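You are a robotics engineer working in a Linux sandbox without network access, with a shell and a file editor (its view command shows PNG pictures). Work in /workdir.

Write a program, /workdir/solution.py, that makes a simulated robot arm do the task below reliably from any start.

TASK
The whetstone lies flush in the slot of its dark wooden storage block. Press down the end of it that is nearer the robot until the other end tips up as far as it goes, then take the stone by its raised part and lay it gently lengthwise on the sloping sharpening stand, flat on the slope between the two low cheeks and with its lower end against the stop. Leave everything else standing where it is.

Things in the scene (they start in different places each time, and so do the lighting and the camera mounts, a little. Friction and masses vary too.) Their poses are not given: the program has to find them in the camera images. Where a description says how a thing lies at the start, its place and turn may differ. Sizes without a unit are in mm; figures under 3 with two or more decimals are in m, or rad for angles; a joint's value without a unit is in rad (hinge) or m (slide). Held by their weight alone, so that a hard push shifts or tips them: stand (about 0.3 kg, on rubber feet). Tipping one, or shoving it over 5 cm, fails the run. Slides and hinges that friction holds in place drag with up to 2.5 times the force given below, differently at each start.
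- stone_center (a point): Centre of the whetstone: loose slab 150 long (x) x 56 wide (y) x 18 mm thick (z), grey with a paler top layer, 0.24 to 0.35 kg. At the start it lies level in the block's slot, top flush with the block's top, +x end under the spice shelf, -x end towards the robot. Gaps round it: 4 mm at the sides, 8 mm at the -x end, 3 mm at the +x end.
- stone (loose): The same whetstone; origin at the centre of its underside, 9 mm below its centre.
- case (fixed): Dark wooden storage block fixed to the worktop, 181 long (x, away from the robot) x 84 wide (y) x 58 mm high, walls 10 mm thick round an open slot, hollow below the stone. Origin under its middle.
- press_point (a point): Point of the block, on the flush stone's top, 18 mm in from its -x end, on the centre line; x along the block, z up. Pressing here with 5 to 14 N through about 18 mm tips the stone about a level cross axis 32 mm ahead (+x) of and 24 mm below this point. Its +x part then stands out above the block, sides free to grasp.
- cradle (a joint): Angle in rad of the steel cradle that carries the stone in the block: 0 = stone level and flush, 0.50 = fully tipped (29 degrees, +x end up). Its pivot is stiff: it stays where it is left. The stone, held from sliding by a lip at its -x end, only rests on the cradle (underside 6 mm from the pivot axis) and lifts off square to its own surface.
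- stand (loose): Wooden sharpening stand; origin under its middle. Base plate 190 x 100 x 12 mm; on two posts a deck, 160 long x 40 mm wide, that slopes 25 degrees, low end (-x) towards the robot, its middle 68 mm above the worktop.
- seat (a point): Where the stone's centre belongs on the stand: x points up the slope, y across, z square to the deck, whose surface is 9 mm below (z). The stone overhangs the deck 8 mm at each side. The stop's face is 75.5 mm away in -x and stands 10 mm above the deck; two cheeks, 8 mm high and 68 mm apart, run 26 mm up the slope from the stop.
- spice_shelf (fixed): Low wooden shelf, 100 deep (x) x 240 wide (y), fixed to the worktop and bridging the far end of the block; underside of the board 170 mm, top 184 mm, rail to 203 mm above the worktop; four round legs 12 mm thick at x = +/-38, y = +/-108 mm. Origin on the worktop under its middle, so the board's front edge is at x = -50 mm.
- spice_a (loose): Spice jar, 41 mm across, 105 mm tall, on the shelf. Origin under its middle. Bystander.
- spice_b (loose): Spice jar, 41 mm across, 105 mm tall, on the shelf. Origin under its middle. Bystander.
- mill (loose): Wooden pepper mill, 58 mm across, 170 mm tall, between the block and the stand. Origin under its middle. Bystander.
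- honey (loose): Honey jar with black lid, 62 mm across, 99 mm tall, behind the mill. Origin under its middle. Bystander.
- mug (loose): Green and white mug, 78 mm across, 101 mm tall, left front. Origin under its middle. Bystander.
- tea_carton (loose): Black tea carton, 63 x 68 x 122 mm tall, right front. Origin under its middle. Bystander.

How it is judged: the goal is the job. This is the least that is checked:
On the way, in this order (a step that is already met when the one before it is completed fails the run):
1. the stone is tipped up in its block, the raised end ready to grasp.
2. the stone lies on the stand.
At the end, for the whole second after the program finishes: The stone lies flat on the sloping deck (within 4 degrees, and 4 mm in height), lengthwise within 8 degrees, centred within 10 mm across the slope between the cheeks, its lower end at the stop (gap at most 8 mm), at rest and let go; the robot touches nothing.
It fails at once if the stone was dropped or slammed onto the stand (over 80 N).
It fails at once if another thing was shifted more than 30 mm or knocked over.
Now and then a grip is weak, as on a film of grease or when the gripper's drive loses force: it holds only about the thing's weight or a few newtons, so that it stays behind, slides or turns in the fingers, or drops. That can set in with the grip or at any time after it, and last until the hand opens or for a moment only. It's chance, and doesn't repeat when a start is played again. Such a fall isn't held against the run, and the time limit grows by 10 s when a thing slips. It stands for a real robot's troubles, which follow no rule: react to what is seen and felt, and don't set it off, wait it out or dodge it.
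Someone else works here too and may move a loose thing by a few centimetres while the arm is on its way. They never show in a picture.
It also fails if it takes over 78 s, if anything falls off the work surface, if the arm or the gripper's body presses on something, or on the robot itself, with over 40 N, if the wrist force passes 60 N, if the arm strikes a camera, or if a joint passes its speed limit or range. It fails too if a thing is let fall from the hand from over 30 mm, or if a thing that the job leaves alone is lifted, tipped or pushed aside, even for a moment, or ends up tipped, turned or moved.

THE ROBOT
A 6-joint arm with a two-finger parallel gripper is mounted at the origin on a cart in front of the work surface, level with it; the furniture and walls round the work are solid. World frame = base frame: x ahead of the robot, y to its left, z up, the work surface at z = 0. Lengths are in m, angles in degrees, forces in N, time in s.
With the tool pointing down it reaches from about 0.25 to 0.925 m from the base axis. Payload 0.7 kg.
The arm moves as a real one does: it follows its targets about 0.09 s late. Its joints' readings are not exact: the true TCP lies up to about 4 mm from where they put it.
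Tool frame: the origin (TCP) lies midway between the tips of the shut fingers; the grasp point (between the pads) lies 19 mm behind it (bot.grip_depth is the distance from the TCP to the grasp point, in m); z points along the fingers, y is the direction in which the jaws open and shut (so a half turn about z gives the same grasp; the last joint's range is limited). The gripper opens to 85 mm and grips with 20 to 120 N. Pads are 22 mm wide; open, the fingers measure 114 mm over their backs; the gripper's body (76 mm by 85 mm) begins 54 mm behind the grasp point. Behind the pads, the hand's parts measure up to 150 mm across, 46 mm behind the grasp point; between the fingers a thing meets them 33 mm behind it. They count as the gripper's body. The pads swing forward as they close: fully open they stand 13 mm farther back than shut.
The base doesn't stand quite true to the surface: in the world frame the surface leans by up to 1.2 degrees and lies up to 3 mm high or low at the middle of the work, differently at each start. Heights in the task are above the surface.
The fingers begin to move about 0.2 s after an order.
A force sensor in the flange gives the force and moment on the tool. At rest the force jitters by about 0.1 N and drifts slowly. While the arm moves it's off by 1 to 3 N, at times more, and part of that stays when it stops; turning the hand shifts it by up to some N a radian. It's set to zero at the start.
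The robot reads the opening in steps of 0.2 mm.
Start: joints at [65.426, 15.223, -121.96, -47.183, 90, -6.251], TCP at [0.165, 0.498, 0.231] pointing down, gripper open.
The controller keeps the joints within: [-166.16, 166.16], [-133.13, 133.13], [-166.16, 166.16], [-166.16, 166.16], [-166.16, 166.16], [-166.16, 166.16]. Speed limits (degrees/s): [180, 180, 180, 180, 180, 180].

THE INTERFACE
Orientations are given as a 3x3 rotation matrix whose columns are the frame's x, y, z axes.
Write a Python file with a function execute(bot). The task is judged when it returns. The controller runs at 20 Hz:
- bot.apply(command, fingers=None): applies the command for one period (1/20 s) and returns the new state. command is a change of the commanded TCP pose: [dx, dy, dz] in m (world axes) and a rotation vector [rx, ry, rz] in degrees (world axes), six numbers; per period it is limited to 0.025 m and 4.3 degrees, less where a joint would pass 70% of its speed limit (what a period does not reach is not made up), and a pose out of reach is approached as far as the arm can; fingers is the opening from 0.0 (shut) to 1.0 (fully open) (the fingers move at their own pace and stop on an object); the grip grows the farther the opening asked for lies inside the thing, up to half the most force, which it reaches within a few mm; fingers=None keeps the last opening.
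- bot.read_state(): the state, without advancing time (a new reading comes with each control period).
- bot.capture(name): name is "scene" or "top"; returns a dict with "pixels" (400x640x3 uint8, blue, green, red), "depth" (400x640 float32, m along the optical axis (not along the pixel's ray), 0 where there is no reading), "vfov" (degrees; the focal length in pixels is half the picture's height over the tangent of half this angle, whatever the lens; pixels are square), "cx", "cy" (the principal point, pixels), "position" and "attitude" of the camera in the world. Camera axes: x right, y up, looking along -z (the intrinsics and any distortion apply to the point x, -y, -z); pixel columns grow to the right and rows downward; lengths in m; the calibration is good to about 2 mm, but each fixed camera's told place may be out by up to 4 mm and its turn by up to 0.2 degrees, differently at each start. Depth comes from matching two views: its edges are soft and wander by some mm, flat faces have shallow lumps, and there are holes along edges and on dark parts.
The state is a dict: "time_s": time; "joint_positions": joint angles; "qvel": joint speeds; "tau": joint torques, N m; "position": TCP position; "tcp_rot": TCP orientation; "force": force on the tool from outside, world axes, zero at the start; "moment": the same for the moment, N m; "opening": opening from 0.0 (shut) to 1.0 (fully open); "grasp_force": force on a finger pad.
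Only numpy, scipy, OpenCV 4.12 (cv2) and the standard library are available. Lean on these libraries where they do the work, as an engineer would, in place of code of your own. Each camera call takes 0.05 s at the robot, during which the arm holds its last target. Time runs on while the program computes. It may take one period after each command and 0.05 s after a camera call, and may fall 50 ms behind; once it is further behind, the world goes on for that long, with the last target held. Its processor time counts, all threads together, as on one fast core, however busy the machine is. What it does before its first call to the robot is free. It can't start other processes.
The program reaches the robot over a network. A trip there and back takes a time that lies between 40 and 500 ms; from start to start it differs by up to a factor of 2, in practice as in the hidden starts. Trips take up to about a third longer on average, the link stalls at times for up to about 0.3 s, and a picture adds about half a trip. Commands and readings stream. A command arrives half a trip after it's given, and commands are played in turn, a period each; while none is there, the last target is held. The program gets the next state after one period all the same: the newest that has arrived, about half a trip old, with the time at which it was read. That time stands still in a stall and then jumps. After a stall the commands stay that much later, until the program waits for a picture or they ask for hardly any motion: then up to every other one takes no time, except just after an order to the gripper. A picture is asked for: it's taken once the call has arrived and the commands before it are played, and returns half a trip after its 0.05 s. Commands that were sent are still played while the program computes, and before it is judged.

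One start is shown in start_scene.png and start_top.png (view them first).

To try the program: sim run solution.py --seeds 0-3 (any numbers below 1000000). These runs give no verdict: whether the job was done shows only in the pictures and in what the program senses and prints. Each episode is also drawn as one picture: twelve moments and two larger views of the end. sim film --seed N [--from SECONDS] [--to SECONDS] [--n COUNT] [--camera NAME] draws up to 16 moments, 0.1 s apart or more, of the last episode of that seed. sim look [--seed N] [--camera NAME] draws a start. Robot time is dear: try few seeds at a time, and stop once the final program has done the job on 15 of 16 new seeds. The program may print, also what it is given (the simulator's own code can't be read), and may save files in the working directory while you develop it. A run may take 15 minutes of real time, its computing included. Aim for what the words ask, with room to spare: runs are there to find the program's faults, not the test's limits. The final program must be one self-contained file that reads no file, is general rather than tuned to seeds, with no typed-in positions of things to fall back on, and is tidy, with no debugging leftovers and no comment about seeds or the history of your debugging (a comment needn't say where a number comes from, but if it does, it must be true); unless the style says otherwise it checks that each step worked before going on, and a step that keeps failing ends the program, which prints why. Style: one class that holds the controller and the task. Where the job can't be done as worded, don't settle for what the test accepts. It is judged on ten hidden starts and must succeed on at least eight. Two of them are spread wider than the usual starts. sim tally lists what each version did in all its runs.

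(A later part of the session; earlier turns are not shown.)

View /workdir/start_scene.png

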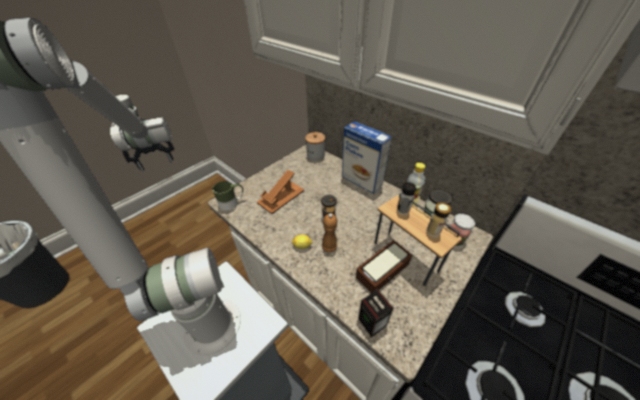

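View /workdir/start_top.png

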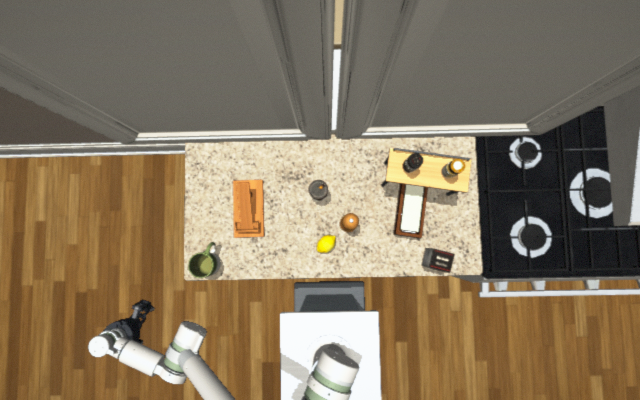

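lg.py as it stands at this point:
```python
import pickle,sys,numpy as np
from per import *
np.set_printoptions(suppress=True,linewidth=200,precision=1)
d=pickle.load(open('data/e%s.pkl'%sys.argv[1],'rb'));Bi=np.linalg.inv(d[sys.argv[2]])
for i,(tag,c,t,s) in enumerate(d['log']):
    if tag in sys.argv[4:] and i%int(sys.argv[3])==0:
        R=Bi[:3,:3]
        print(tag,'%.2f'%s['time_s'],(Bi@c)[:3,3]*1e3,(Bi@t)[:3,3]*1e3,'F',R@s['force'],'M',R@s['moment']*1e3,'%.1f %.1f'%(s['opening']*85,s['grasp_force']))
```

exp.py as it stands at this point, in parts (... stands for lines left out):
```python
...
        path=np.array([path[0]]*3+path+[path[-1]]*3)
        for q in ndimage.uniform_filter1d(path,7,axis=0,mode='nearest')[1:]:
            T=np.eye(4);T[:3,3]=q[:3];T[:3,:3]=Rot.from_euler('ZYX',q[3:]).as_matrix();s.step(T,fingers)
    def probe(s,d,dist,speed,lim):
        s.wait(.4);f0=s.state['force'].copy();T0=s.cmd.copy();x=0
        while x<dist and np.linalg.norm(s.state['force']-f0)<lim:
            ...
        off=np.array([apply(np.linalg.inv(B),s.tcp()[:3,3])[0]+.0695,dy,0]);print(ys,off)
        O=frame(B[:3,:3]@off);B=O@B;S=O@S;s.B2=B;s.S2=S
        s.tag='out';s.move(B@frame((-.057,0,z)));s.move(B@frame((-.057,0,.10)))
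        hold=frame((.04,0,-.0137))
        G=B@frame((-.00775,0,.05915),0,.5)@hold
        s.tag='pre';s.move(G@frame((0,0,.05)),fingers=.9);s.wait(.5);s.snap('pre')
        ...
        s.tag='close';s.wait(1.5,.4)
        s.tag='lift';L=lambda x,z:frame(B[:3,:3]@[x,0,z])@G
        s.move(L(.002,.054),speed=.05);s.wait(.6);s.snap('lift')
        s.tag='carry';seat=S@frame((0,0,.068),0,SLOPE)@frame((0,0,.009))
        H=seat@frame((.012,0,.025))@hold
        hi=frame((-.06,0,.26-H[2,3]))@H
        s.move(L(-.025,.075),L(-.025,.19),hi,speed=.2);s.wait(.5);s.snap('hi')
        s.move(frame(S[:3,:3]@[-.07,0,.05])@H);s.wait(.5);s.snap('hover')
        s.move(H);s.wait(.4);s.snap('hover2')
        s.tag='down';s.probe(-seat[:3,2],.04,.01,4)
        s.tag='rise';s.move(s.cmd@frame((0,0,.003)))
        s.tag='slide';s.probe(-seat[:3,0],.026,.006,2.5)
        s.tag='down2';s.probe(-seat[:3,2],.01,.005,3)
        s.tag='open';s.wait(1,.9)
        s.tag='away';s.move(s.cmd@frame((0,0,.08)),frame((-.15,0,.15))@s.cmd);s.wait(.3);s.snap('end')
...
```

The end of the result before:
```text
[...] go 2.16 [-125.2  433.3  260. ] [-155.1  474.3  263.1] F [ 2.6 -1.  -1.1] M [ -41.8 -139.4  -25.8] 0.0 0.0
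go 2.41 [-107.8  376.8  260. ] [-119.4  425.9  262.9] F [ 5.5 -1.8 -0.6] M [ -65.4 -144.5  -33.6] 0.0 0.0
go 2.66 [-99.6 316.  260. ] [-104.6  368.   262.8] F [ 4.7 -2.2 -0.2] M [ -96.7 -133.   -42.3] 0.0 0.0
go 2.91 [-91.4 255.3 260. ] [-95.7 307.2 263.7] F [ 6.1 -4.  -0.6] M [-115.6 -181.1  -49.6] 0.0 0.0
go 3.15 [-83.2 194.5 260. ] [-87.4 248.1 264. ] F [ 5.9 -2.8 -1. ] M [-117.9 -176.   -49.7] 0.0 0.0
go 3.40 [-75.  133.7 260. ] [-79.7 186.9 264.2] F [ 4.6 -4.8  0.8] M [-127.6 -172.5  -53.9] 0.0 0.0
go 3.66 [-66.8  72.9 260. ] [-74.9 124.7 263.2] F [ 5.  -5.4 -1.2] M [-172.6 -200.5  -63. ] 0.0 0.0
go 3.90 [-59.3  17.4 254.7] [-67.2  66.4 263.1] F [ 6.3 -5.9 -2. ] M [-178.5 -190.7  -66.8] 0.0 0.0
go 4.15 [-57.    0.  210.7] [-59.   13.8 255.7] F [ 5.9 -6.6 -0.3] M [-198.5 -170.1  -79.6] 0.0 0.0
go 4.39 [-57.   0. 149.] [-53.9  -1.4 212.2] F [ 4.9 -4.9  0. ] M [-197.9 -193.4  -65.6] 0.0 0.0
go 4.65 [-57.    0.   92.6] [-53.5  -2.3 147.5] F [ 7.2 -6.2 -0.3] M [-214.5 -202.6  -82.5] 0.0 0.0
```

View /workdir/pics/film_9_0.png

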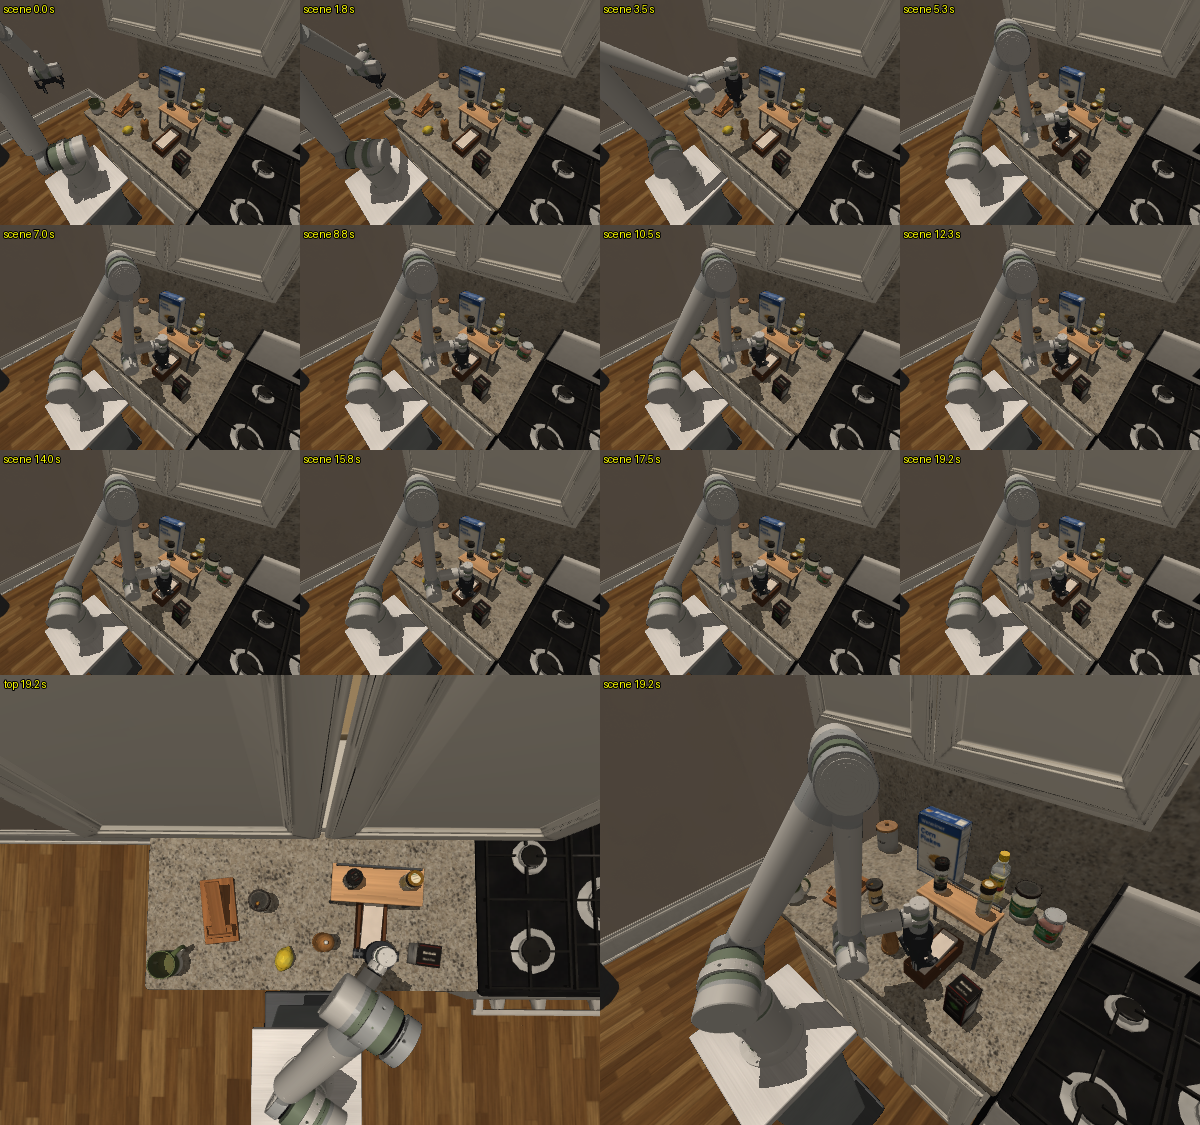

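```bash
cd /workdir; python3 - <<'E'
s=open('exp.py').read()
a=s.index("    def probe(");b=s.index("        hold=frame")
s=s[:a]+'''    def felt(s,n=1):
        return np.mean([np.r_[l[3]['force'],l[3]['moment']] for l in s.log[-n:]],0)
    def probe(s,d,dist,speed,lim,mlim=9):
        s.wait(.35);f0=s.felt(3);T0=s.cmd.copy();x=0
        while x<dist and abs((s.felt()-f0)[:3]@d)<lim and np.linalg.norm((s.felt()-f0)[3:])<mlim:
            x+=speed/20;T=T0.copy();T[:3,3]+=d*x;s.step(T)
        p=s.tcp()[:3,3];T=s.cmd.copy();T[:3,3]+=d*((p-T[:3,3])@d);s.step(T);s.wait(.3)
        return p
    def run(s):
        v=s.look([s.bot.capture('top') for _ in range(2)],'top')
        s.W=np.linalg.inv(s.camera_fix['top']);s.cmd=s.tcp()
        b=s.find_block(v);st=s.find_stand(v);s.B=B=frame((*b[:2],0),b[2]);s.S=S=frame((*st[:2],0),st[2])
        s.tag='go';loc=lambda p:apply(np.linalg.inv(B),p)
        up=s.cmd.copy();up[2,3]=.26
        s.move(up,frame((.36,.25,.26),.5),B@frame((-.114,0,.26)),B@frame((-.114,0,.046)),fingers=0)
        s.tag='x+';dx=loc(s.probe(B[:3,0],.03,.012,4,.12))[0]+.1015
        s.tag='over';s.move(B@frame((-.11+dx,0,.072)),B@frame((-.057+dx,0,.072)),speed=.1)
        s.tag='z';dz=loc(s.probe(-B[:3,2],.03,.010,2.5))[2]-.058
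        s.tag='press';f0=s.felt()
        for th in np.arange(0,.6,.015):
            p=apply(frame((-.0225,0,.034),0,th),[-.0235,0,.024])+[-.011+dx,0,dz]
            s.step(B@frame(p))
            if np.linalg.norm((s.felt()-f0)[:3])>32:break
        s.wait(.2)
        z=.058+dz-.010;x=-.064+dx
        s.tag='up';s.move(B@frame((x,0,z)));s.snap('pressed')
        s.tag='y+';y1=loc(s.probe(B[:3,1],.035,.015,4,.12))[1]
        s.tag='c';s.move(B@frame((x,0,z)))
        s.tag='y-';y2=loc(s.probe(-B[:3,1],.035,.015,4,.12))[1]
        off=np.array([dx,(y1+y2)/2,dz]);print(y1,y2,off)
        s.tag='out';s.move(B@frame((x,off[1],z)),B@frame((x,off[1],.11)),speed=.1)
        O=frame(B[:3,:3]@off);B=O@B;S=O@S;s.B2=B;s.S2=S
'''+s[b:]
s=s.replace("s.tag='carry';seat=","s.tag='carry';s.seat=seat=").replace("s.probe(-seat[:3,2],.04,.01,4)","s.probe(-seat[:3,2],.04,.008,2.5,.15)").replace(".026,.006,2.5)",".026,.006,2.5,.15)").replace(".01,.005,3)",".01,.005,2.5,.2)")
open('exp.py','w').write(s)
E
sim run exp.py --seeds 0; python3 lg.py 1 B 2 x+ z press up y+ y-; python3 lg.py 1 B2 3 in close lift;python3 lg.py 1 seat 2 down rise slide down2 open
```

```text
seed 0: ran (48.93 s, 0.2 s of it while the program computed)
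  peaks (forces smoothed over 0.04 s; joint_speed as a share of its limit): {'wrist_N': 18.11, 'joint_speed': 0.52}
  printed:
     block 0.92 [ 0.45  -0.182  0.   ] [ 0.4465 -0.182  -0.0648] 1.0 0.19
     stand 0.92 [0.494  0.262  0.1396] [0.4961 0.2613 0.1114] 1.0 0.08
    0.021589405501378306 -0.01734813678978453 [0.00031483 0.00212063 0.00479422]
seed 0 drawn, picture: /workdir/pics/film_10_0.png
1 run
x+ 5.05 [-114.    0.   46.] [-111.2   -3.    63. ] F [ 6.  -6.7 -1. ] M [-204.2 -204.7  -78.3] 0.0 0.0
x+ 5.16 [-114.    0.   46.] [-111.6   -2.8   51.4] F [ 4.4 -7.1 -1.7] M [-217.  -181.5  -71. ] 0.0 0.0
x+ 5.27 [-114.    0.   46.] [-112.1   -2.7   48.1] F [ 6.6 -6.7  0.1] M [-212.8 -222.2  -73.9] 0.0 0.0
x+ 5.37 [-114.    0.   46.] [-112.6   -2.5   48.4] F [ 6.4 -5.9  0.2] M [-211.6 -204.6  -81.1] 0.0 0.0
x+ 5.46 [-112.8    0.    46. ] [-112.9   -1.9   48.3] F [ 5.9 -6.8  0.2] M [-220.5 -214.8  -81.1] 0.0 0.0
x+ 5.56 [-111.6    0.    46. ] [-113.2   -1.1   47.7] F [ 6.5 -6.4  0.2] M [-225.7 -204.1  -72.8] 0.0 0.0
x+ 5.66 [-110.4    0.    46. ] [-112.9   -0.2   47.6] F [ 6.6 -6.4  0.1] M [-234.  -221.3  -85.8] 0.0 0.0
x+ 5.77 [-109.2    0.    46. ] [-113.5    1.4   46.5] F [ 6.1 -6.1 -0.1] M [-195.1 -187.3  -75.4] 0.0 0.0
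x+ 5.87 [-108.    0.   46.] [-112.2    1.4   45.7] F [ 6.5 -6.2  0.2] M [-199.9 -211.5  -76.1] 0.0 0.0
x+ 5.95 [-106.8    0.    46. ] [-110.9    1.3   45.1] F [ 6.8 -6.5 -0.1] M [-231.  -206.1  -83.4] 0.0 0.0
x+ 6.06 [-105.6    0.    46. ] [-109.4    1.1   44.8] F [ 6.  -5.7 -0.4] M [-205.8 -195.7  -80.4] 0.0 0.0
x+ 6.16 [-104.4    0.    46. ] [-107.7    0.8   45.4] F [ 5.5 -5.6 -0.3] M [-209.  -198.5  -69.9] 0.0 0.0
x+ 6.26 [-103.2    0.    46. ] [-106.1    0.6   45.9] F [ 5.5 -6.5 -0.6] M [-223.4 -206.5  -61.8] 0.0 0.0
x+ 6.36 [-102.    0.   46.] [-104.7    0.4   46.2] F [ 6.  -6.  -0.4] M [-209.4 -203.   -82.4] 0.0 0.0
x+ 6.47 [-100.8    0.    46. ] [-103.3    0.4   46.4] F [ 5.1 -6.1  0.1] M [-203.  -182.5  -73.4] 0.0 0.0
x+ 6.56 [-99.6   0.   46. ] [-102.1    0.3   46.5] F [ 5.  -6.8 -0.6] M [-222.7 -177.5  -65.5] 0.0 0.0
x+ 6.65 [-98.4   0.   46. ] [-101.2    0.3   46.4] F [ 2.1 -5.3  2.4] M [-62.5 431.1 -42. ] 0.0 1.7
x+ 6.76 [-101.2    0.    46. ] [-101.2    0.3   46.4] F [-4.5 -6.   8.2] M [-233.5 1529.9  -29.3] 0.0 5.0
x+ 6.86 [-101.2    0.    46. ] [-101.2    0.3   46.4] F [-7.3 -6.5  7.9] M [-302.8 1972.6  -25.2] 0.0 6.1
x+ 6.97 [-101.2    0.    46. ] [-101.1    0.3   46.5] F [-8.8 -5.8  4.6] M [-188.1 2291.6   -5.6] 0.0 6.9
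z 8.26 [-56.7  -0.   72. ] [-59.6   0.   72.7] F [ 6.6 -6.4 -0.1] M [-210.9 -206.6  -61.7] 0.0 0.0
z 8.35 [-56.7  -0.   72. ] [-57.1   0.2  72.6] F [ 5.5 -7.1  0.6] M [-226.4 -210.5  -76.1] 0.0 0.0
z 8.47 [-56.7  -0.   72. ] [-56.7   0.3  72.6] F [ 5.3 -6.3  0.1] M [-217.8 -181.9  -79.9] 0.0 0.0
z 8.57 [-56.7  -0.   71.5] [-56.7   0.3  72.6] F [ 5.7 -6.1  0.1] M [-217.7 -184.2  -70.4] 0.0 0.0
z 8.66 [-56.7  -0.   70.5] [-56.7   0.3  72.5] F [ 5.4 -6.3 -0.3] M [-220.1 -190.   -59. ] 0.0 0.0
z 8.77 [-56.7  -0.   69.5] [-56.7   0.3  72.6] F [ 5.6 -6.3 -0.1] M [-225.4 -195.7  -73.5] 0.0 0.0
z 8.85 [-56.7  -0.   68.5] [-56.5   0.2  72.7] F [ 5.4 -6.  -0.2] M [-209.4 -190.3  -68.9] 0.0 0.0
z 8.97 [-56.7  -0.   67.5] [-56.   -0.1  71.9] F [ 5.2 -7.2  0.6] M [-243.7 -192.2  -67.9] 0.0 0.0
z 9.05 [-56.7  -0.   66.5] [-56.   -0.1  70.6] F [ 5.  -7.  -0.3] M [-230.4 -178.6  -69.4] 0.0 0.0
z 9.16 [-56.7  -0.   65.5] [-56.   -0.1  68.9] F [ 6.2 -5.8  0.2] M [-208.  -200.2  -70.9] 0.0 0.0
z 9.26 [-56.7  -0.   64.5] [-55.9  -0.2  67.6] F [ 5.8 -6.3  0.8] M [-213.1 -199.7  -66.1] 0.0 0.0
z 9.36 [-56.7  -0.   63.5] [-55.8  -0.3  66.5] F [ 6.6 -5.4  0.1] M [-192.5 -228.4  -84.8] 0.0 0.0
z 9.45 [-56.7  -0.   62.5] [-55.7  -0.3  65.6] F [ 5.9 -6.1  0.1] M [-221.1 -195.6  -76.6] 0.0 0.0
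z 9.56 [-56.7  -0.   61.5] [-55.5  -0.4  64.5] F [ 6.3 -6.2 -0. ] M [-232.  -205.8  -80.1] 0.0 0.0
z 9.67 [-56.7  -0.   60.5] [-55.4  -0.3  63.7] F [ 5.5 -7.1  0.5] M [-234.4 -195.   -75.8] 0.0 0.0
z 9.77 [-56.7  -0.   59.5] [-55.4  -0.2  62.9] F [ 5.6 -6.6  0.8] M [-260.9 -295.   -73.4] 0.0 0.6
z 9.87 [-56.7  -0.   62.8] [-55.2  -0.3  62.7] F [ 1.8 -5.7 14. ] M [-14.  613.7 -71.2] 0.0 6.8
z 9.97 [-56.7  -0.   62.8] [-54.9  -0.5  62.3] F [ 0.1 -6.4 16.8] M [-85.4 752.4 -54.1] 0.0 8.3
z 10.07 [-56.7  -0.   62.8] [-54.8  -0.5  62. ] F [ 2.6 -7.2 14. ] M [-310.4  337.4  -58.2] 0.0 7.2
z 10.17 [-56.7  -0.   62.8] [-55.8   0.1  62.1] F [ 7.6 -6.2  3.8] M [-308.  -517.8  -94.6] 0.0 1.8
press 10.26 [-57.    0.   62.4] [-56.    0.2  62.1] F [ 8.  -7.   5.2] M [-351.5 -613.   -92.8] 0.0 2.6
press 10.36 [-57.7   0.   61.7] [-56.    0.3  62.1] F [ 8.5 -7.4  5.3] M [-359.6 -603.6  -96.7] 0.0 2.5
press 10.46 [-58.4   0.   61. ] [-56.    0.3  62.1] F [ 8.4 -7.3  5.5] M [-357.  -603.2  -93.6] 0.0 2.5
press 10.57 [-59.1   0.   60.2] [-56.3   0.4  62.1] F [ 7.9 -7.4  2.8] M [-325.9 -495.3  -92.6] 0.0 1.3
press 10.66 [-59.7   0.   59.4] [-57.2   0.9  62.1] F [ 8.6 -7.7  1.9] M [-368.2 -483.6  -95.3] 0.0 0.8
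press 10.75 [-60.3   0.   58.6] [-57.3   0.9  62. ] F [ 7.2 -7.2  6.6] M [-352.4 -483.4  -90.5] 0.0 3.0
press 10.86 [-60.9   0.   57.8] [-57.2   0.9  61.9] F [ 5.6 -6.6 13.9] M [-248.9 -144.8  -84.3] 0.0 6.6
press 10.95 [-61.4  -0.   56.9] [-57.5   1.   61.5] F [ 4.7 -8.4 14.1] M [-630.4   45.2  -88.6] 0.0 7.2
press 11.06 [-62.   -0.   56.1] [-58.    1.   60.8] F [  3.6 -10.4  15.3] M [-975.7  279.3 -104.1] 0.0 7.7
press 11.16 [-62.5  -0.   55.2] [-58.6   1.   60. ] F [ 2.3 -9.9 14.5] M [-934.1  292.  -104.1] 0.0 7.7
press 11.26 [-63.   -0.   54.3] [-59.2   1.   59.1] F [  2.  -10.8  14.9] M [-964.1  352.   -99.2] 0.0 7.7
press 11.35 [-63.4   0.   53.4] [-59.8   1.   58.2] F [  1.7 -10.2  14.5] M [-996.8  423.9  -91.1] 0.0 7.6
press 11.44 [-63.8  -0.   52.5] [-60.4   1.   57.3] F [  2.3 -10.6  13.8] M [-991.6  416.1 -105.8] 0.0 7.5
press 11.56 [-64.2   0.   51.6] [-61.    1.1  56.2] F [  2.  -10.3  14.5] M [-1020.1   461.1  -116.4] 0.0 7.4
press 11.66 [-64.6  -0.   50.7] [-61.6   1.1  55.2] F [  2.1 -10.7  14.6] M [-1041.5   489.3  -108.9] 0.0 7.3
press 11.76 [-65.    0.   49.7] [-62.1   1.1  54.2] F [  2.  -11.1  14.1] M [-1087.8   524.   -121.1] 0.0 7.1
press 11.86 [-65.3   0.   48.8] [-62.6   1.1  53.2] F [  1.8 -10.9  13.4] M [-1109.2   545.5  -119.8] 0.0 7.0
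press 11.97 [-65.5   0.   47.8] [-63.1   1.1  52.1] F [  2.2 -10.8  12.5] M [-1126.2   556.7  -128.4] 0.0 6.9
press 12.07 [-65.8  -0.   46.8] [-63.5   1.1  51.1] F [  2.1 -11.5  12.3] M [-1159.1   602.9  -121.3] 0.0 6.8
press 12.14 [-66.   -0.   45.8] [-63.8   1.1  50.3] F [  1.8 -10.8  12.2] M [-1083.9   607.7  -111.6] 0.0 6.6
press 12.27 [-66.   -0.   45.8] [-64.2   1.2  49. ] F [  0.7 -10.3  11.8] M [-1027.9   631.3  -101.2] 0.0 6.4
press 12.34 [-66.   -0.   45.8] [-64.5   1.3  48.2] F [ 1.3 -9.7 12.1] M [-986.9  593.8 -102.6] 0.0 6.2
up 12.46 [-65.4  -0.   47.8] [-64.7   1.4  47.6] F [ 1.6 -9.4 11.1] M [-877.2  495.1  -94.7] 0.0 5.9
up 12.57 [-64.7  -0.   49.8] [-64.7   1.4  47.6] F [ 2.  -9.4 10.9] M [-880.9  487.6  -82.8] 0.0 5.8
up 12.67 [-64.   -0.   51.8] [-65.1   1.8  47.5] F [ 6.9 -8.2  7.9] M [-545.6 -560.2  -98.2] -0.0 3.4
y+ 13.23 [-63.7  -0.   52.8] [-63.8   1.4  52.9] F [ 6.1 -6.  -0.5] M [-222.5 -210.1  -70.3] 0.0 0.0
y+ 13.32 [-63.7  -0.   52.8] [-63.7   0.9  53.1] F [ 5.5 -6.8 -0.5] M [-229.9 -180.   -73.2] 0.0 0.0
y+ 13.43 [-63.7  -0.   52.8] [-63.7   0.6  53.2] F [ 5.2 -5.8 -0.2] M [-217.6 -168.8  -71. ] 0.0 0.0
y+ 13.53 [-63.7  -0.   52.8] [-63.7   0.4  53.2] F [ 5.1 -5.8 -0.1] M [-201.3 -171.3  -49.3] 0.0 0.0
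y+ 13.62 [-63.7   1.5  52.8] [-63.6   0.3  53.3] F [ 5.3 -5.8 -0.3] M [-206.9 -174.6  -62.2] 0.0 0.0
y+ 13.73 [-63.7   3.   52.8] [-63.6   0.3  53.3] F [ 5.6 -5.8 -0.2] M [-208.5 -194.6  -70.6] 0.0 0.0
y+ 13.82 [-63.7   4.5  52.8] [-63.6   0.3  53.3] F [ 5.4 -5.9 -0.3] M [-210.9 -185.3  -62. ] 0.0 0.0
y+ 13.93 [-63.7   6.   52.8] [-63.6   0.4  53.3] F [ 5.2 -6.5  0.1] M [-236.4 -170.2  -70.4] 0.0 0.0
y+ 14.03 [-63.7   7.5  52.8] [-62.5   1.5  53.7] F [ 5.5 -6.2 -0.6] M [-218.5 -197.7  -71.4] 0.0 0.0
y+ 14.12 [-63.7   9.   52.8] [-62.5   3.8  53.9] F [ 5.9 -5.9 -0.2] M [-208.3 -188.5  -82.8] 0.0 0.0
y+ 14.22 [-63.7  10.5  52.8] [-62.8   6.3  53.9] F [ 5.9 -5.8 -0.1] M [-221.1 -195.6  -75.4] 0.0 0.0
y+ 14.33 [-63.7  12.   52.8] [-63.    8.5  53.9] F [ 6.  -6.7 -0.1] M [-237.7 -208.9  -82.2] 0.0 0.0
y+ 14.42 [-63.7  13.5  52.8] [-63.  10.  54.] F [ 6.5 -6.6 -0. ] M [-243.5 -208.2  -78. ] 0.0 0.0
y+ 14.53 [-63.7  15.   52.8] [-63.1  11.8  54.1] F [ 6.  -6.5  0.4] M [-240.6 -204.9  -76.8] 0.0 0.0
y+ 14.63 [-63.7  16.5  52.8] [-63.1  13.5  54.2] F [ 6.1 -7.2 -0.8] M [-248.3 -212.8  -83. ] 0.0 0.0
y+ 14.72 [-63.7  18.   52.8] [-63.1  14.9  54.3] F [ 5.8 -6.9 -0.4] M [-234.3 -198.6  -70.7] 0.0 0.0
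y+ 14.82 [-63.7  19.5  52.8] [-63.   16.3  54.4] F [ 5.9 -6.5  0.1] M [-226.8 -213.9  -80.3] 0.0 0.0
y+ 14.93 [-63.7  21.   52.8] [-63.2  18.   54.1] F [ 6.4 -6.6 -0.6] M [-237.6 -225.3  -82.3] 0.0 0.0
y+ 15.02 [-63.7  22.5  52.8] [-63.4  19.4  53.7] F [ 5.7 -6.8 -0.6] M [-223.1 -206.4  -69.7] 0.0 0.0
y+ 15.13 [-63.7  24.   52.8] [-63.5  21.2  53.5] F [ 4.9 -6.5  0.1] M [-234.4 -182.   -70.2] 0.0 0.0
y+ 15.21 [-63.7  21.6  52.8] [-63.4  21.7  53.5] F [  4.6 -14.1  -1.8] M [-1547.6    -3.6   -54.1] -0.0 2.9
y+ 15.32 [-63.7  21.6  52.8] [-63.5  21.9  53.6] F [  4.5 -19.7  -4.3] M [-2675.4    29.2   -56.5] -0.0 5.3
y+ 15.43 [-63.7  21.6  52.8] [-63.5  21.9  53.6] F [  5.2 -20.5  -4.2] M [-2797.5    27.4   -54.4] -0.0 5.5
y+ 15.53 [-63.7  21.6  52.8] [-63.5  21.9  53.6] F [  4.8 -20.6  -4.8] M [-2812.   -45.   -59.] -0.0 5.5
y- 16.02 [-63.7  -0.   52.8] [-64.8   9.   51.8] F [ 6.8 -6.8 -0. ] M [-208.9 -221.3  -80.7] 0.0 0.0
y- 16.13 [-63.7  -0.   52.8] [-64.6   2.5  51.6] F [ 5.9 -6.2 -0.6] M [-241.2 -202.5  -76.4] 0.0 0.0
y- 16.23 [-63.7  -0.   52.8] [-64.5   1.2  51.7] F [ 6.4 -5.9 -0.4] M [-216.2 -220.9  -88.4] 0.0 0.0
y- 16.33 [-63.7  -0.8  52.8] [-64.2   0.9  52.3] F [ 5.5 -5.8  0.3] M [-199.2 -195.5  -65. ] 0.0 0.0
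y- 16.40 [-63.7  -2.3  52.8] [-64.    0.8  52.7] F [ 5.1 -6.3 -0.3] M [-219.6 -193.8  -67.1] 0.0 0.0
y- 16.52 [-63.7  -3.8  52.8] [-63.7   0.2  53. ] F [ 6.1 -5.3 -0.3] M [-196.4 -209.6  -70. ] 0.0 0.0
y- 16.62 [-63.7  -5.3  52.8] [-63.6  -1.1  53.2] F [ 5.8 -5.3 -0.7] M [-198.  -186.1  -76.3] 0.0 0.0
y- 16.73 [-63.7  -6.8  52.8] [-63.6  -2.6  53.2] F [ 5.9 -4.9 -0.9] M [-215.2 -205.9  -70.3] 0.0 0.0
y- 16.82 [-63.7  -8.3  52.8] [-63.6  -4.   53.3] F [ 6.4 -5.5 -0.6] M [-211.7 -207.   -65.9] 0.0 0.0
y- 16.93 [-63.7  -9.8  52.8] [-63.5  -5.7  53.3] F [ 6.9 -6.2 -0.5] M [-235.  -225.8  -74.2] 0.0 0.0
y- 17.01 [-63.7 -11.3  52.8] [-63.5  -6.9  53.3] F [ 6.5 -6.7  0.1] M [-227.2 -217.8  -77.7] 0.0 0.0
y- 17.12 [-63.7 -12.8  52.8] [-63.5  -8.7  53.3] F [ 5.9 -5.6  0.8] M [-211.4 -211.1  -74.4] 0.0 0.0
y- 17.23 [-63.7 -14.3  52.8] [-63.6 -10.2  53.3] F [ 6.1 -6.1 -0.4] M [-215.3 -191.2  -71.1] 0.0 0.0
y- 17.33 [-63.7 -15.8  52.8] [-63.6 -11.8  53.3] F [ 6.2 -5.9 -0.7] M [-220.7 -208.8  -73.3] 0.0 0.0
y- 17.43 [-63.7 -17.3  52.8] [-63.6 -13.2  53.3] F [ 5.8 -6.2 -0.7] M [-216.7 -199.2  -81.2] 0.0 0.0
y- 17.52 [-63.7 -18.8  52.8] [-63.6 -14.7  53.3] F [ 5.6 -5.8 -1.3] M [-231.8 -189.6  -70.7] 0.0 0.0
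y- 17.63 [-63.7 -20.3  52.8] [-63.6 -16.4  53.3] F [ 5.7 -5.2 -1.6] M [-215.7 -182.6  -65. ] 0.0 0.0
y- 17.73 [-63.7 -21.8  52.8] [-63.7 -17.3  53.2] F [6.8 0.7 0.4] M [ 882.1 -506.   -51.8] -0.0 3.0
y- 17.82 [-63.7 -17.3  52.8] [-63.6 -17.5  53.1] F [7.  5.9 4.1] M [1808.8 -393.4  -47.9] -0.0 5.9
y- 17.91 [-63.7 -17.3  52.8] [-63.6 -17.7  53.1] F [ 6.8 10.4  6.1] M [2578.8 -381.4  -57.9] -0.0 8.4
y- 18.02 [-63.7 -17.3  52.8] [-63.6 -17.6  53.1] F [6.3 7.  6.4] M [1998.9 -161.4  -78.6] -0.0 6.9
in 21.07 [ 10.6   0.  109.1] [ 10.    0.3 110.7] F [ 5.8 -5.7  3.3] M [-139.7   86.8 -150.5] 76.6 0.0
in 21.24 [ 13.    0.  104.7] [ 10.3   0.1 110.3] F [ 5.8 -5.9  4.2] M [-126.7   78.4 -163. ] 76.6 0.0
in 21.38 [17.   0.  97.3] [ 11.5  -0.7 108. ] F [ 5.2 -5.7  4.5] M [-127.7   73.4 -152.9] 76.6 0.0
in 21.54 [21.2  0.  89.5] [ 14.9  -2.1 100.9] F [ 4.7 -6.   4.2] M [-142.3   93.  -159.7] 76.6 0.0
in 21.69 [25.5 -0.  81.8] [19.3 -1.1 92.8] F [ 4.5 -5.9  4.3] M [-142.2  105.3 -150.2] 76.6 0.0
in 21.84 [29.7 -0.  74. ] [23.8 -0.2 85. ] F [ 6.  -5.6  4.3] M [-135.1  103.  -154.6] 76.6 0.0
in 21.98 [32.7 -0.  68.5] [27.9  0.2 77.8] F [ 4.6 -6.2  4.1] M [-142.3   82.6 -158.3] 76.6 0.0
in 22.14 [33.9 -0.  66.3] [31.8  0.4 70.5] F [ 6.1 -5.9  3.4] M [-144.6   86.3 -160.7] 76.6 0.0
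in 22.15 [33.9 -0.  66.3] [32.   0.4 70.2] F [ 5.4 -5.8  3. ] M [-142.    89.3 -158. ] 76.6 0.0
in 22.43 [33.9 -0.  66.3] [34.   0.4 66.7] F [ 5.8 -5.5  4.1] M [-137.5   69.4 -153.3] 76.6 0.0
close 22.59 [33.9 -0.  66.3] [34.   0.3 66.7] F [ 5.6 -5.6  4.1] M [-136.2   77.2 -160.3] 76.6 0.0
close 22.74 [33.9 -0.  66.3] [34.   0.3 66.7] F [ 5.6 -5.8  4. ] M [-129.7   87.  -156.4] 76.6 0.0
close 22.89 [33.9 -0.  66.3] [34.   0.3 66.7] F [ 5.8 -5.5  4. ] M [-126.6   78.3 -156.5] 73.1 0.0
close 23.03 [33.9 -0.  66.3] [34.1  0.3 66.9] F [ 3.7 -6.1  6.5] M [-55.6 355.2 -87.9] 54.5 66.1
close 23.18 [33.9 -0.  66.3] [34.1  0.3 66.9] F [ 3.5 -6.2  6.6] M [-35.7 346.1 -79. ] 54.5 66.3
close 23.32 [33.9 -0.  66.3] [34.1  0.3 66.9] F [ 6.3 -6.   2.3] M [ -54.3   86.7 -146.5] 55.4 16.1
close 23.48 [33.9 -0.  66.3] [34.1  0.3 66.9] F [ 6.5 -6.   2.6] M [ -42.7   85.3 -135.7] 55.4 12.6
close 23.64 [33.9 -0.  66.3] [34.1  0.3 66.9] F [ 6.3 -6.1  2.8] M [ -49.4   86.2 -140. ] 55.4 12.6
close 23.78 [33.9 -0.  66.3] [34.1  0.3 66.9] F [ 6.5 -6.   2.9] M [ -44.3   90.2 -160.5] 55.4 12.6
close 23.93 [33.9 -0.  66.3] [34.1  0.3 66.9] F [ 6.4 -6.   2.5] M [ -65.3   85.1 -129.1] 55.4 12.6
lift 24.06 [33.9  0.  66.7] [34.1  0.3 66.9] F [ 6.3 -6.1  2.6] M [ -45.1   87.6 -144.8] 55.4 12.6
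lift 24.06 [34.1 -0.  69.8] [34.1  0.3 66.9] F [ 6.3 -6.1  2.6] M [ -45.1   87.6 -144.8] 55.4 12.6
lift 24.39 [34.3 -0.  76.1] [34.1  0.3 66.9] F [ 6.4 -6.   2.6] M [ -52.4   90.7 -149.9] 55.4 12.6
lift 24.54 [34.6  0.  83.5] [33.9  0.4 66.5] F [ 5.9 -6.2  4.4] M [-168.3  -58.8 -150. ] 55.4 12.5
lift 24.69 [34.8  0.  90.8] [34.7  0.  70.3] F [ 4.5 -4.6  1.8] M [ 31.5 203.5 -97.4] 55.4 11.2
lift 24.82 [35.1  0.  98.2] [35.7 -0.5 77.9] F [ 5.7 -5.8  0.7] M [ -84.6  148.1 -159.1] 55.4 8.6
lift 24.98 [ 35.4   0.  105.6] [35.4 -0.3 86.3] F [ 5.8 -6.6  2. ] M [-132.8  157.6 -153.7] 54.5 12.4
lift 25.13 [ 35.6   0.  112.9] [35.4 -0.2 93.9] F [ 5.8 -6.3  2.6] M [-139.6  101.2 -163.5] 34.3 0.0
lift 25.29 [ 35.8   0.  118.2] [ 35.4  -0.1 101.5] F [ 5.8 -6.1  3.4] M [-138.5  108.2 -154.1] 34.1 0.0
lift 25.43 [ 35.9   0.  120.3] [ 35.6  -0.  108.4] F [ 5.1 -5.6  3.1] M [-130.2  103.1 -155.5] 34.1 0.0
lift 25.58 [ 35.9   0.  120.3] [ 35.9   0.3 115.5] F [ 7.1 -6.4  2.2] M [-145.3   89.8 -165.1] 34.1 0.0
lift 25.73 [ 35.9   0.  120.3] [ 36.1   0.3 120. ] F [ 4.8 -5.7  4.3] M [-132.5   90.8 -158.9] 34.1 0.0
lift 25.89 [ 35.9   0.  120.3] [ 36.1   0.3 121. ] F [ 5.3 -5.8  3.3] M [-151.5   99.4 -153.9] 34.1 0.0
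lift 26.03 [ 35.9   0.  120.3] [ 36.1   0.3 121. ] F [ 5.5 -6.2  3.7] M [-137.5  100.9 -164.9] 34.1 0.0
down 34.09 [52.   0.  11.3] [52.7  0.1 12. ] F [ 5.1 -5.8  1.1] M [-196.6   98.   -63.4] 34.1 0.0
down 34.20 [52.   0.  11.3] [52.7  0.1 12. ] F [ 5.1 -5.8  1.2] M [-196.7   98.8  -61.4] 34.1 0.0
down 34.29 [52.   0.  11.3] [52.5  0.  11.7] F [ 5.2 -5.8  1.2] M [-187.   100.2  -67.6] 34.1 0.0
down 34.40 [52.   0.  11.3] [52.4  0.  11.6] F [ 5.6 -6.1  0.6] M [-200.5   95.8  -69.4] 34.1 0.0
down 34.49 [52.   0.  10.5] [52.4  0.  11.6] F [ 5.8 -5.9  0.9] M [-208.5   95.   -62.3] 34.1 0.0
down 34.59 [52.   0.   9.7] [52.4  0.  11.6] F [ 5.4 -6.2  1.2] M [-197.4   66.5  -61.8] 34.1 0.0
down 34.70 [52.   0.   8.9] [52.2  0.1 10.7] F [ 5.5 -5.7  1.8] M [-185.4   78.8  -53.1] 34.1 0.0
down 34.78 [52.   0.   8.1] [52.   0.2  9.8] F [ 6.  -5.9  1.1] M [-198.4   88.4  -61.2] 34.1 0.0
down 34.89 [52.   0.   7.3] [51.6  0.2  8.8] F [ 5.5 -5.3  1.1] M [-206.    89.7  -58.4] 34.1 0.0
down 34.99 [52.   0.   6.5] [51.8  0.3  8.2] F [ 5.4 -5.7  0.4] M [-188.5   90.9  -55.1] 34.1 0.0
down 35.10 [52.   0.   5.7] [52.   0.4  7.5] F [ 6.  -5.9  0.8] M [-191.    77.6  -52.1] 34.1 0.0
down 35.17 [52.   0.   4.9] [52.   0.6  7. ] F [ 5.2 -6.1  0.8] M [-193.5   93.7  -67.7] 34.1 0.0
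down 35.29 [52.   0.   4.1] [52.1  0.7  6.2] F [ 4.7 -5.8  1.6] M [-195.6  107.9  -57.7] 34.1 0.0
down 35.39 [52.   0.   3.3] [52.1  0.8  5.4] F [ 5.4 -6.2  0.9] M [-206.2   86.4  -64.3] 34.1 0.0
down 35.49 [52.   0.   2.5] [52.1  0.9  4.7] F [ 5.2 -6.5  1. ] M [-202.1  101.6  -64.7] 34.1 0.0
down 35.59 [52.   0.   1.7] [52.1  1.   3.9] F [ 5.  -6.5  1.5] M [-190.5  109.3  -60.9] 34.1 0.0
down 35.69 [52.   0.   0.9] [52.2  0.6  3. ] F [ 5.7 -5.8  1.2] M [-191.3   88.7  -67.1] 34.1 0.0
down 35.79 [52.   0.   0.1] [52.3  0.4  2.2] F [ 5.  -5.5  1.7] M [-196.9  112.   -53.6] 34.1 0.0
down 35.88 [52.   0.  -0.7] [52.3  0.3  1.5] F [ 4.7 -6.2  2. ] M [-195.1  113.6  -61.9] 34.1 0.0
down 35.99 [52.   0.  -1.5] [52.4  0.3  0.6] F [ 5.5 -6.   2.1] M [-177.    81.9  -67.9] 34.1 0.0
down 36.09 [52.   0.  -2.3] [52.4  0.2 -0.2] F [ 5.8 -5.6  1.8] M [-178.4   76.4  -61.7] 34.1 0.0
down 36.17 [52.   0.  -3.1] [52.4  0.2 -0.9] F [ 6.  -5.8  1.7] M [-184.9   58.8  -79.1] 34.1 0.0
down 36.29 [52.   0.  -3.9] [52.4  0.3 -1.8] F [ 5.3 -5.5  0.8] M [-178.6   91.9  -64. ] 34.1 0.0
down 36.40 [52.   0.  -4.7] [52.4  0.3 -2.7] F [ 5.1 -5.5  0.9] M [-189.2  114.3  -53.5] 34.1 0.0
down 36.49 [52.   0.  -5.5] [52.4  0.3 -3.4] F [ 4.8 -5.7  1.1] M [-174.6  117.9  -59.3] 34.1 0.0
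down 36.60 [52.   0.  -6.3] [52.4  0.3 -4.3] F [ 5.5 -5.2  1.4] M [-182.7  103.4  -59.9] 34.1 0.0
down 36.69 [52.   0.  -7.1] [52.4  0.3 -5. ] F [ 5.1 -5.1  1. ] M [-178.9  108.8  -69.1] 34.1 0.0
down 36.79 [52.   0.  -7.9] [52.4  0.3 -5.8] F [ 5.2 -5.6  1.3] M [-176.3   95.3  -53.8] 34.1 0.0
down 36.89 [52.   0.  -8.7] [52.4  0.2 -6.6] F [ 5.9 -5.7  1.4] M [-184.8   72.   -72. ] 34.1 0.0
down 37.00 [52.   0.  -9.5] [52.6  0.4 -7.1] F [ 4.8 -6.3  6.2] M [-261.3  312.1  -49.8] 34.1 2.5
down 37.10 [52.   0.  -7.1] [53.1  0.5 -7.4] F [ 4.8 -7.2  9.7] M [-318.3  293.4  -34.8] 34.1 4.1
down 37.19 [52.   0.  -7.1] [53.5  0.6 -7.6] F [ 4.8 -7.2 10.3] M [-355.5  267.2  -12.6] 34.1 4.3
down 37.30 [52.   0.  -7.1] [53.5  0.6 -7.6] F [ 4.8 -7.4 10.5] M [-354.9  256.9  -25.2] 34.1 4.5
rise 37.40 [52.   0.  -6.7] [53.5  0.6 -7.6] F [ 4.8 -7.1 10.5] M [-349.9  262.   -31.3] 34.1 4.5
rise 37.49 [52.   0.  -5.8] [53.5  0.6 -7.6] F [ 4.5 -7.5 10.5] M [-357.8  264.9  -18.3] 34.1 4.5
rise 37.60 [52.  0. -5.] [53.5  0.6 -7.6] F [ 4.4 -7.1 10.4] M [-365.   252.1  -18. ] 34.1 4.5
rise 37.70 [52.   0.  -4.1] [53.5  0.6 -7.5] F [ 5.  -6.9  5.5] M [-251.9  144.   -38.4] 34.1 2.0
slide 37.79 [52.   0.  -4.1] [53.4  0.5 -7.3] F [ 5.3 -6.1  1.6] M [-208.4   98.5  -48.5] 34.1 0.0
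slide 37.89 [52.   0.  -4.1] [53.2  0.3 -5.9] F [ 5.6 -6.1  1.7] M [-197.8  102.7  -58.8] 34.1 0.0
slide 37.99 [52.   0.  -4.1] [53.1  0.1 -4.8] F [ 5.4 -5.3  0.3] M [-195.5   96.1  -63.8] 34.1 0.0
slide 38.10 [51.7  0.  -4.1] [52.9  0.  -4.3] F [ 5.6 -5.7  1.1] M [-197.2  111.5  -52.8] 34.1 0.0
slide 38.19 [51.1  0.  -4.1] [52.8 -0.  -4.1] F [ 5.6 -6.5  0.5] M [-214.    86.6  -67. ] 34.1 0.0
slide 38.30 [50.5  0.  -4.1] [52.3 -0.2 -4. ] F [ 5.9 -5.8 -0.2] M [-201.8   77.6  -57.3] 34.1 0.0
slide 38.40 [49.9  0.  -4.1] [51.5 -0.4 -4.1] F [ 5.8 -6.3  1.2] M [-200.3   84.2  -71.4] 34.1 0.0
slide 38.48 [49.3  0.  -4.1] [50.9 -0.5 -4.1] F [ 5.8 -5.9  0.4] M [-195.    91.5  -70. ] 34.1 0.0
slide 38.58 [48.7  0.  -4.1] [50.8 -0.6 -3.6] F [ 5.6 -5.6  0.7] M [-185.9   85.2  -67.9] 34.1 0.0
slide 38.69 [48.1  0.  -4.1] [50.7 -0.8 -3.2] F [ 5.5 -5.4  0. ] M [-178.9   90.8  -61. ] 34.1 0.0
slide 38.79 [47.5  0.  -4.1] [50.5 -1.  -2.8] F [ 5.8 -6.2  0.3] M [-201.9   89.1  -61. ] 34.1 0.0
slide 38.89 [46.9  0.  -4.1] [50.1 -0.9 -2.5] F [ 5.9 -6.2  0.5] M [-214.5   81.9  -66.4] 34.1 0.0
slide 38.98 [46.3  0.  -4.1] [49.7 -0.4 -2.1] F [ 6.  -5.1  0.5] M [-181.6   69.8  -50.4] 34.1 0.0
slide 39.10 [45.7  0.  -4.1] [48.4  0.  -2.6] F [ 5.6 -4.2  1.4] M [-140.    79.1  -64.3] 34.1 0.0
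slide 39.19 [45.1  0.  -4.1] [47.3  0.2 -3.1] F [ 5.1 -5.1  0.5] M [-172.7   91.8  -66.8] 34.1 0.0
slide 39.29 [44.5  0.  -4.1] [46.4  0.2 -3.4] F [ 5.5 -6.1  0.8] M [-194.1   84.1  -61. ] 34.1 0.0
slide 39.39 [43.9  0.  -4.1] [45.7  0.3 -3.6] F [ 5.9 -5.1  1.1] M [-174.3   73.9  -71.2] 34.1 0.0
slide 39.49 [43.3  0.  -4.1] [45.   0.3 -3.7] F [ 5.5 -5.7  0.9] M [-187.6   89.9  -60.5] 34.1 0.0
slide 39.59 [42.7  0.  -4.1] [44.4  0.3 -3.7] F [ 6.1 -5.4  0.9] M [-179.3   73.4  -56. ] 34.1 0.0
slide 39.69 [42.1  0.  -4.1] [43.8  0.3 -3.7] F [ 6.1 -5.5  1.1] M [-173.4   76.5  -65.9] 34.1 0.0
slide 39.80 [41.5  0.  -4.1] [43.1  0.3 -3.7] F [ 5.6 -5.4  1.1] M [-180.6   72.7  -59.1] 34.1 0.0
slide 39.88 [40.9  0.  -4.1] [42.6  0.3 -3.7] F [ 6.  -5.1  0.9] M [-175.9   85.8  -61.9] 34.1 0.0
slide 39.98 [40.3  0.  -4.1] [42.   0.3 -3.7] F [ 5.8 -5.3  0.5] M [-178.2   68.7  -65.6] 34.1 0.0
slide 40.09 [39.7  0.  -4.1] [41.3  0.3 -3.7] F [ 5.2 -5.6  0.3] M [-194.6   94.6  -53.2] 34.1 0.0
slide 40.17 [39.1  0.  -4.1] [40.8  0.3 -3.7] F [ 6.2 -5.3  0.9] M [-180.8   84.   -63.1] 34.1 0.0
slide 40.29 [38.5  0.  -4.1] [40.1  0.3 -3.7] F [ 5.6 -5.3  0.9] M [-184.7   84.9  -64. ] 34.1 0.0
slide 40.40 [37.9  0.  -4.1] [39.5  0.3 -3.7] F [ 6.  -5.5  1. ] M [-198.4   88.4  -63.7] 34.1 0.0
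slide 40.49 [37.3  0.  -4.1] [38.9  0.3 -3.7] F [ 6.  -5.4  0.7] M [-171.7   78.8  -66.6] 34.1 0.0
slide 40.60 [36.7  0.  -4.1] [38.3  0.3 -3.7] F [ 6.1 -4.6  0.7] M [-162.9   70.2  -60.2] 34.1 0.0
slide 40.67 [36.1  0.  -4.1] [37.8  0.3 -3.7] F [ 5.9 -5.4  1. ] M [-166.9   55.2  -73.7] 34.1 0.0
slide 40.80 [35.5  0.  -4.1] [37.1  0.3 -3.7] F [ 5.6 -5.2  0.9] M [-166.5   85.3  -62.5] 34.1 0.0
slide 40.89 [34.9  0.  -4.1] [36.5  0.3 -3.7] F [ 5.4 -4.7  1.4] M [-149.5   88.4  -52.6] 34.1 0.0
slide 41.00 [34.3  0.  -4.1] [35.9  0.3 -3.7] F [ 5.3 -5.4  1.3] M [-175.2   86.1  -61.3] 34.1 0.0
slide 41.09 [33.7  0.  -4.1] [35.3  0.3 -3.7] F [ 5.7 -5.9  1.5] M [-179.6   81.3  -64.1] 34.1 0.0
slide 41.19 [33.1  0.  -4.1] [34.7  0.3 -3.7] F [ 5.9 -5.8  0.4] M [-196.3   76.8  -67.3] 34.1 0.0
slide 41.29 [32.5  0.  -4.1] [34.1  0.3 -3.7] F [ 6.1 -5.8  0.8] M [-192.3   76.2  -65. ] 34.1 0.0
slide 41.39 [31.9  0.  -4.1] [33.5  0.3 -3.7] F [ 6.3 -5.6  0.5] M [-192.3   74.2  -64.1] 34.1 0.0
slide 41.48 [31.3  0.  -4.1] [33.   0.3 -3.7] F [ 6.  -4.8  0.3] M [-175.1   82.3  -60.1] 34.1 0.0
slide 41.58 [30.7  0.  -4.1] [32.4  0.3 -3.7] F [ 5.9 -5.5  0.5] M [-181.3   82.   -57.1] 34.1 0.0
slide 41.70 [30.1  0.  -4.1] [31.7  0.3 -3.7] F [ 5.8 -5.2  0.7] M [-168.9   87.3  -68.4] 34.1 0.0
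slide 41.78 [29.5  0.  -4.1] [31.2  0.3 -3.7] F [ 5.7 -5.4  0.8] M [-178.3   86.   -68. ] 34.1 0.0
slide 41.88 [28.9  0.  -4.1] [30.6  0.3 -3.7] F [ 5.6 -5.6  1. ] M [-185.9   87.3  -63.4] 34.1 0.0
slide 41.99 [28.3  0.  -4.1] [29.9  0.3 -3.7] F [ 6.1 -5.8  0.7] M [-208.8   72.8  -67. ] 34.1 0.0
slide 42.09 [27.7  0.  -4.1] [29.3  0.3 -3.7] F [ 5.8 -6.   0. ] M [-214.2   81.6  -56.4] 34.1 0.0
slide 42.18 [27.1  0.  -4.1] [28.8  0.3 -3.7] F [ 6.  -6.1  0.3] M [-199.7   80.2  -67.4] 34.1 0.0
slide 42.28 [26.5  0.  -4.1] [28.2  0.3 -3.7] F [ 5.8 -6.2  0.4] M [-206.2   87.4  -72.5] 34.1 0.0
slide 42.38 [25.9  0.  -4.1] [27.6  0.3 -3.7] F [ 5.9 -6.2  0.9] M [-202.2  100.2  -61.7] 34.1 0.0
slide 42.48 [27.6  0.  -4.1] [27.   0.3 -3.7] F [ 6.2 -6.5  0.6] M [-204.5   75.3  -63.7] 34.1 0.0
slide 42.60 [27.6  0.  -4.1] [26.5  0.3 -3.7] F [ 5.9 -6.6  1.3] M [-204.4   59.5  -69.3] 34.1 0.0
slide 42.70 [27.6  0.  -4.1] [26.4  0.3 -3.8] F [ 6.4 -6.1  0.9] M [-208.7   65.3  -66.2] 34.1 0.0
down2 42.79 [27.6  0.  -4.1] [26.   0.2 -4.1] F [ 6.2 -5.9  0.8] M [-192.5   64.1  -64.7] 34.1 0.0
down2 42.88 [27.6  0.  -4.1] [25.8  0.1 -4.3] F [ 6.5 -5.6  1.4] M [-178.5   70.9  -68.4] 34.1 0.0
down2 42.99 [27.6  0.  -4.1] [25.8  0.1 -4.4] F [ 6.1 -5.3  0.9] M [-187.3   85.7  -75.2] 34.1 0.0
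down2 43.09 [27.6  0.  -4.1] [26.4  0.3 -4.4] F [ 5.8 -6.1  1.5] M [-194.4   83.7  -59.7] 34.1 0.0
down2 43.20 [27.6  0.  -4.6] [26.7  0.4 -4.5] F [ 5.5 -5.5  0.9] M [-186.7   88.5  -60.2] 34.1 0.0
down2 43.29 [27.6  0.  -5.1] [26.9  0.5 -4.5] F [ 5.7 -5.9  1.2] M [-181.    89.6  -60. ] 34.1 0.0
down2 43.38 [27.6  0.  -5.6] [27.3  0.6 -4.5] F [ 5.3 -4.9  0.4] M [-177.    96.7  -60.7] 34.1 0.0
down2 43.49 [27.6  0.  -6.1] [27.8  0.7 -4.4] F [ 5.3 -5.4  0.8] M [-189.    99.9  -52.1] 34.1 0.0
down2 43.59 [27.6  0.  -6.6] [28.2  0.8 -4.4] F [ 4.8 -5.4  0.6] M [-187.8  108.9  -66.6] 34.1 0.0
down2 43.68 [27.6  0.  -7.1] [28.6  1.  -4.4] F [ 4.7 -5.5  1.4] M [-177.1  114.5  -56.4] 34.1 0.0
down2 43.79 [27.6  0.  -7.6] [28.5  1.  -4.9] F [ 5.4 -5.9  1.3] M [-184.2   97.9  -69.9] 34.1 0.0
down2 43.88 [27.6  0.  -8.1] [28.3  1.  -5.7] F [ 5.5 -6.3  0.7] M [-197.6  103.8  -57.6] 34.1 0.0
down2 43.88 [27.6  0.  -8.6] [28.3  1.  -5.7] F [ 5.5 -6.3  0.7] M [-197.6  103.8  -57.6] 34.1 0.0
down2 44.09 [27.6  0.  -9.1] [27.7  1.2 -7.2] F [ 5.3 -6.2  0.6] M [-212.7  108.8  -66.8] 34.1 0.0
down2 44.20 [27.6  0.  -9.6] [27.7  1.2 -7.4] F [ 4.  -6.4  4.7] M [-256.3  380.5  -53.6] 34.1 1.9
down2 44.29 [27.6  0.  -7.4] [28.1  1.1 -7.6] F [ 4.2 -5.3  6.6] M [-83.3 309.  -51.3] 34.1 2.8
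down2 44.39 [27.6  0.  -7.4] [28.6  1.  -7.9] F [ 3.5 -5.5  9.1] M [-124.2  311.3  -40.1] 34.1 4.1
down2 44.50 [27.6  0.  -7.4] [28.8  1.  -8. ] F [ 4.  -5.4  9.5] M [-148.2  320.2  -44.5] 34.1 4.3
open 44.59 [27.6  0.  -7.4] [28.8  1.  -8. ] F [ 4.3 -5.3  9.6] M [-148.6  309.   -50.5] 34.1 4.4
open 44.69 [27.6  0.  -7.4] [28.8  1.  -8. ] F [ 3.9 -5.3  9.4] M [-138.4  313.1  -50. ] 34.1 4.4
open 44.79 [27.6  0.  -7.4] [28.8  1.  -8. ] F [ 3.8 -5.3  9.6] M [-139.7  311.9  -54.3] 34.1 4.4
open 44.89 [27.6  0.  -7.4] [28.7  0.9 -8.1] F [ 5.3 -6.   1. ] M [-210.1  108.6  -55.1] 36.4 0.0
open 45.00 [27.6  0.  -7.4] [28.4  0.9 -8.4] F [ 5.6 -5.7  0.7] M [-200.5  108.6  -64.7] 52.1 0.0
open 45.09 [27.6  0.  -7.4] [28.2  0.8 -8.5] F [ 5.  -6.3  0.5] M [-206.5   99.3  -62.5] 65.3 0.0
open 45.20 [27.6  0.  -7.4] [28.   0.8 -8.6] F [ 5.2 -6.5  0.4] M [-212.4  111.6  -59.7] 76.3 0.0
open 45.29 [27.6  0.  -7.4] [28.4  0.5 -8.3] F [ 4.7 -5.2  0.8] M [-189.5  103.8  -57.3] 76.6 0.0
open 45.35 [27.6  0.  -7.4] [28.8  0.5 -7.9] F [ 5.1 -5.9  0.9] M [-191.9   94.4  -66.7] 76.6 0.0
open 45.49 [27.6  0.  -7.4] [28.4  0.2 -7.4] F [ 5.1 -6.4  0.8] M [-209.8  107.6  -55.5] 76.6 0.0
```

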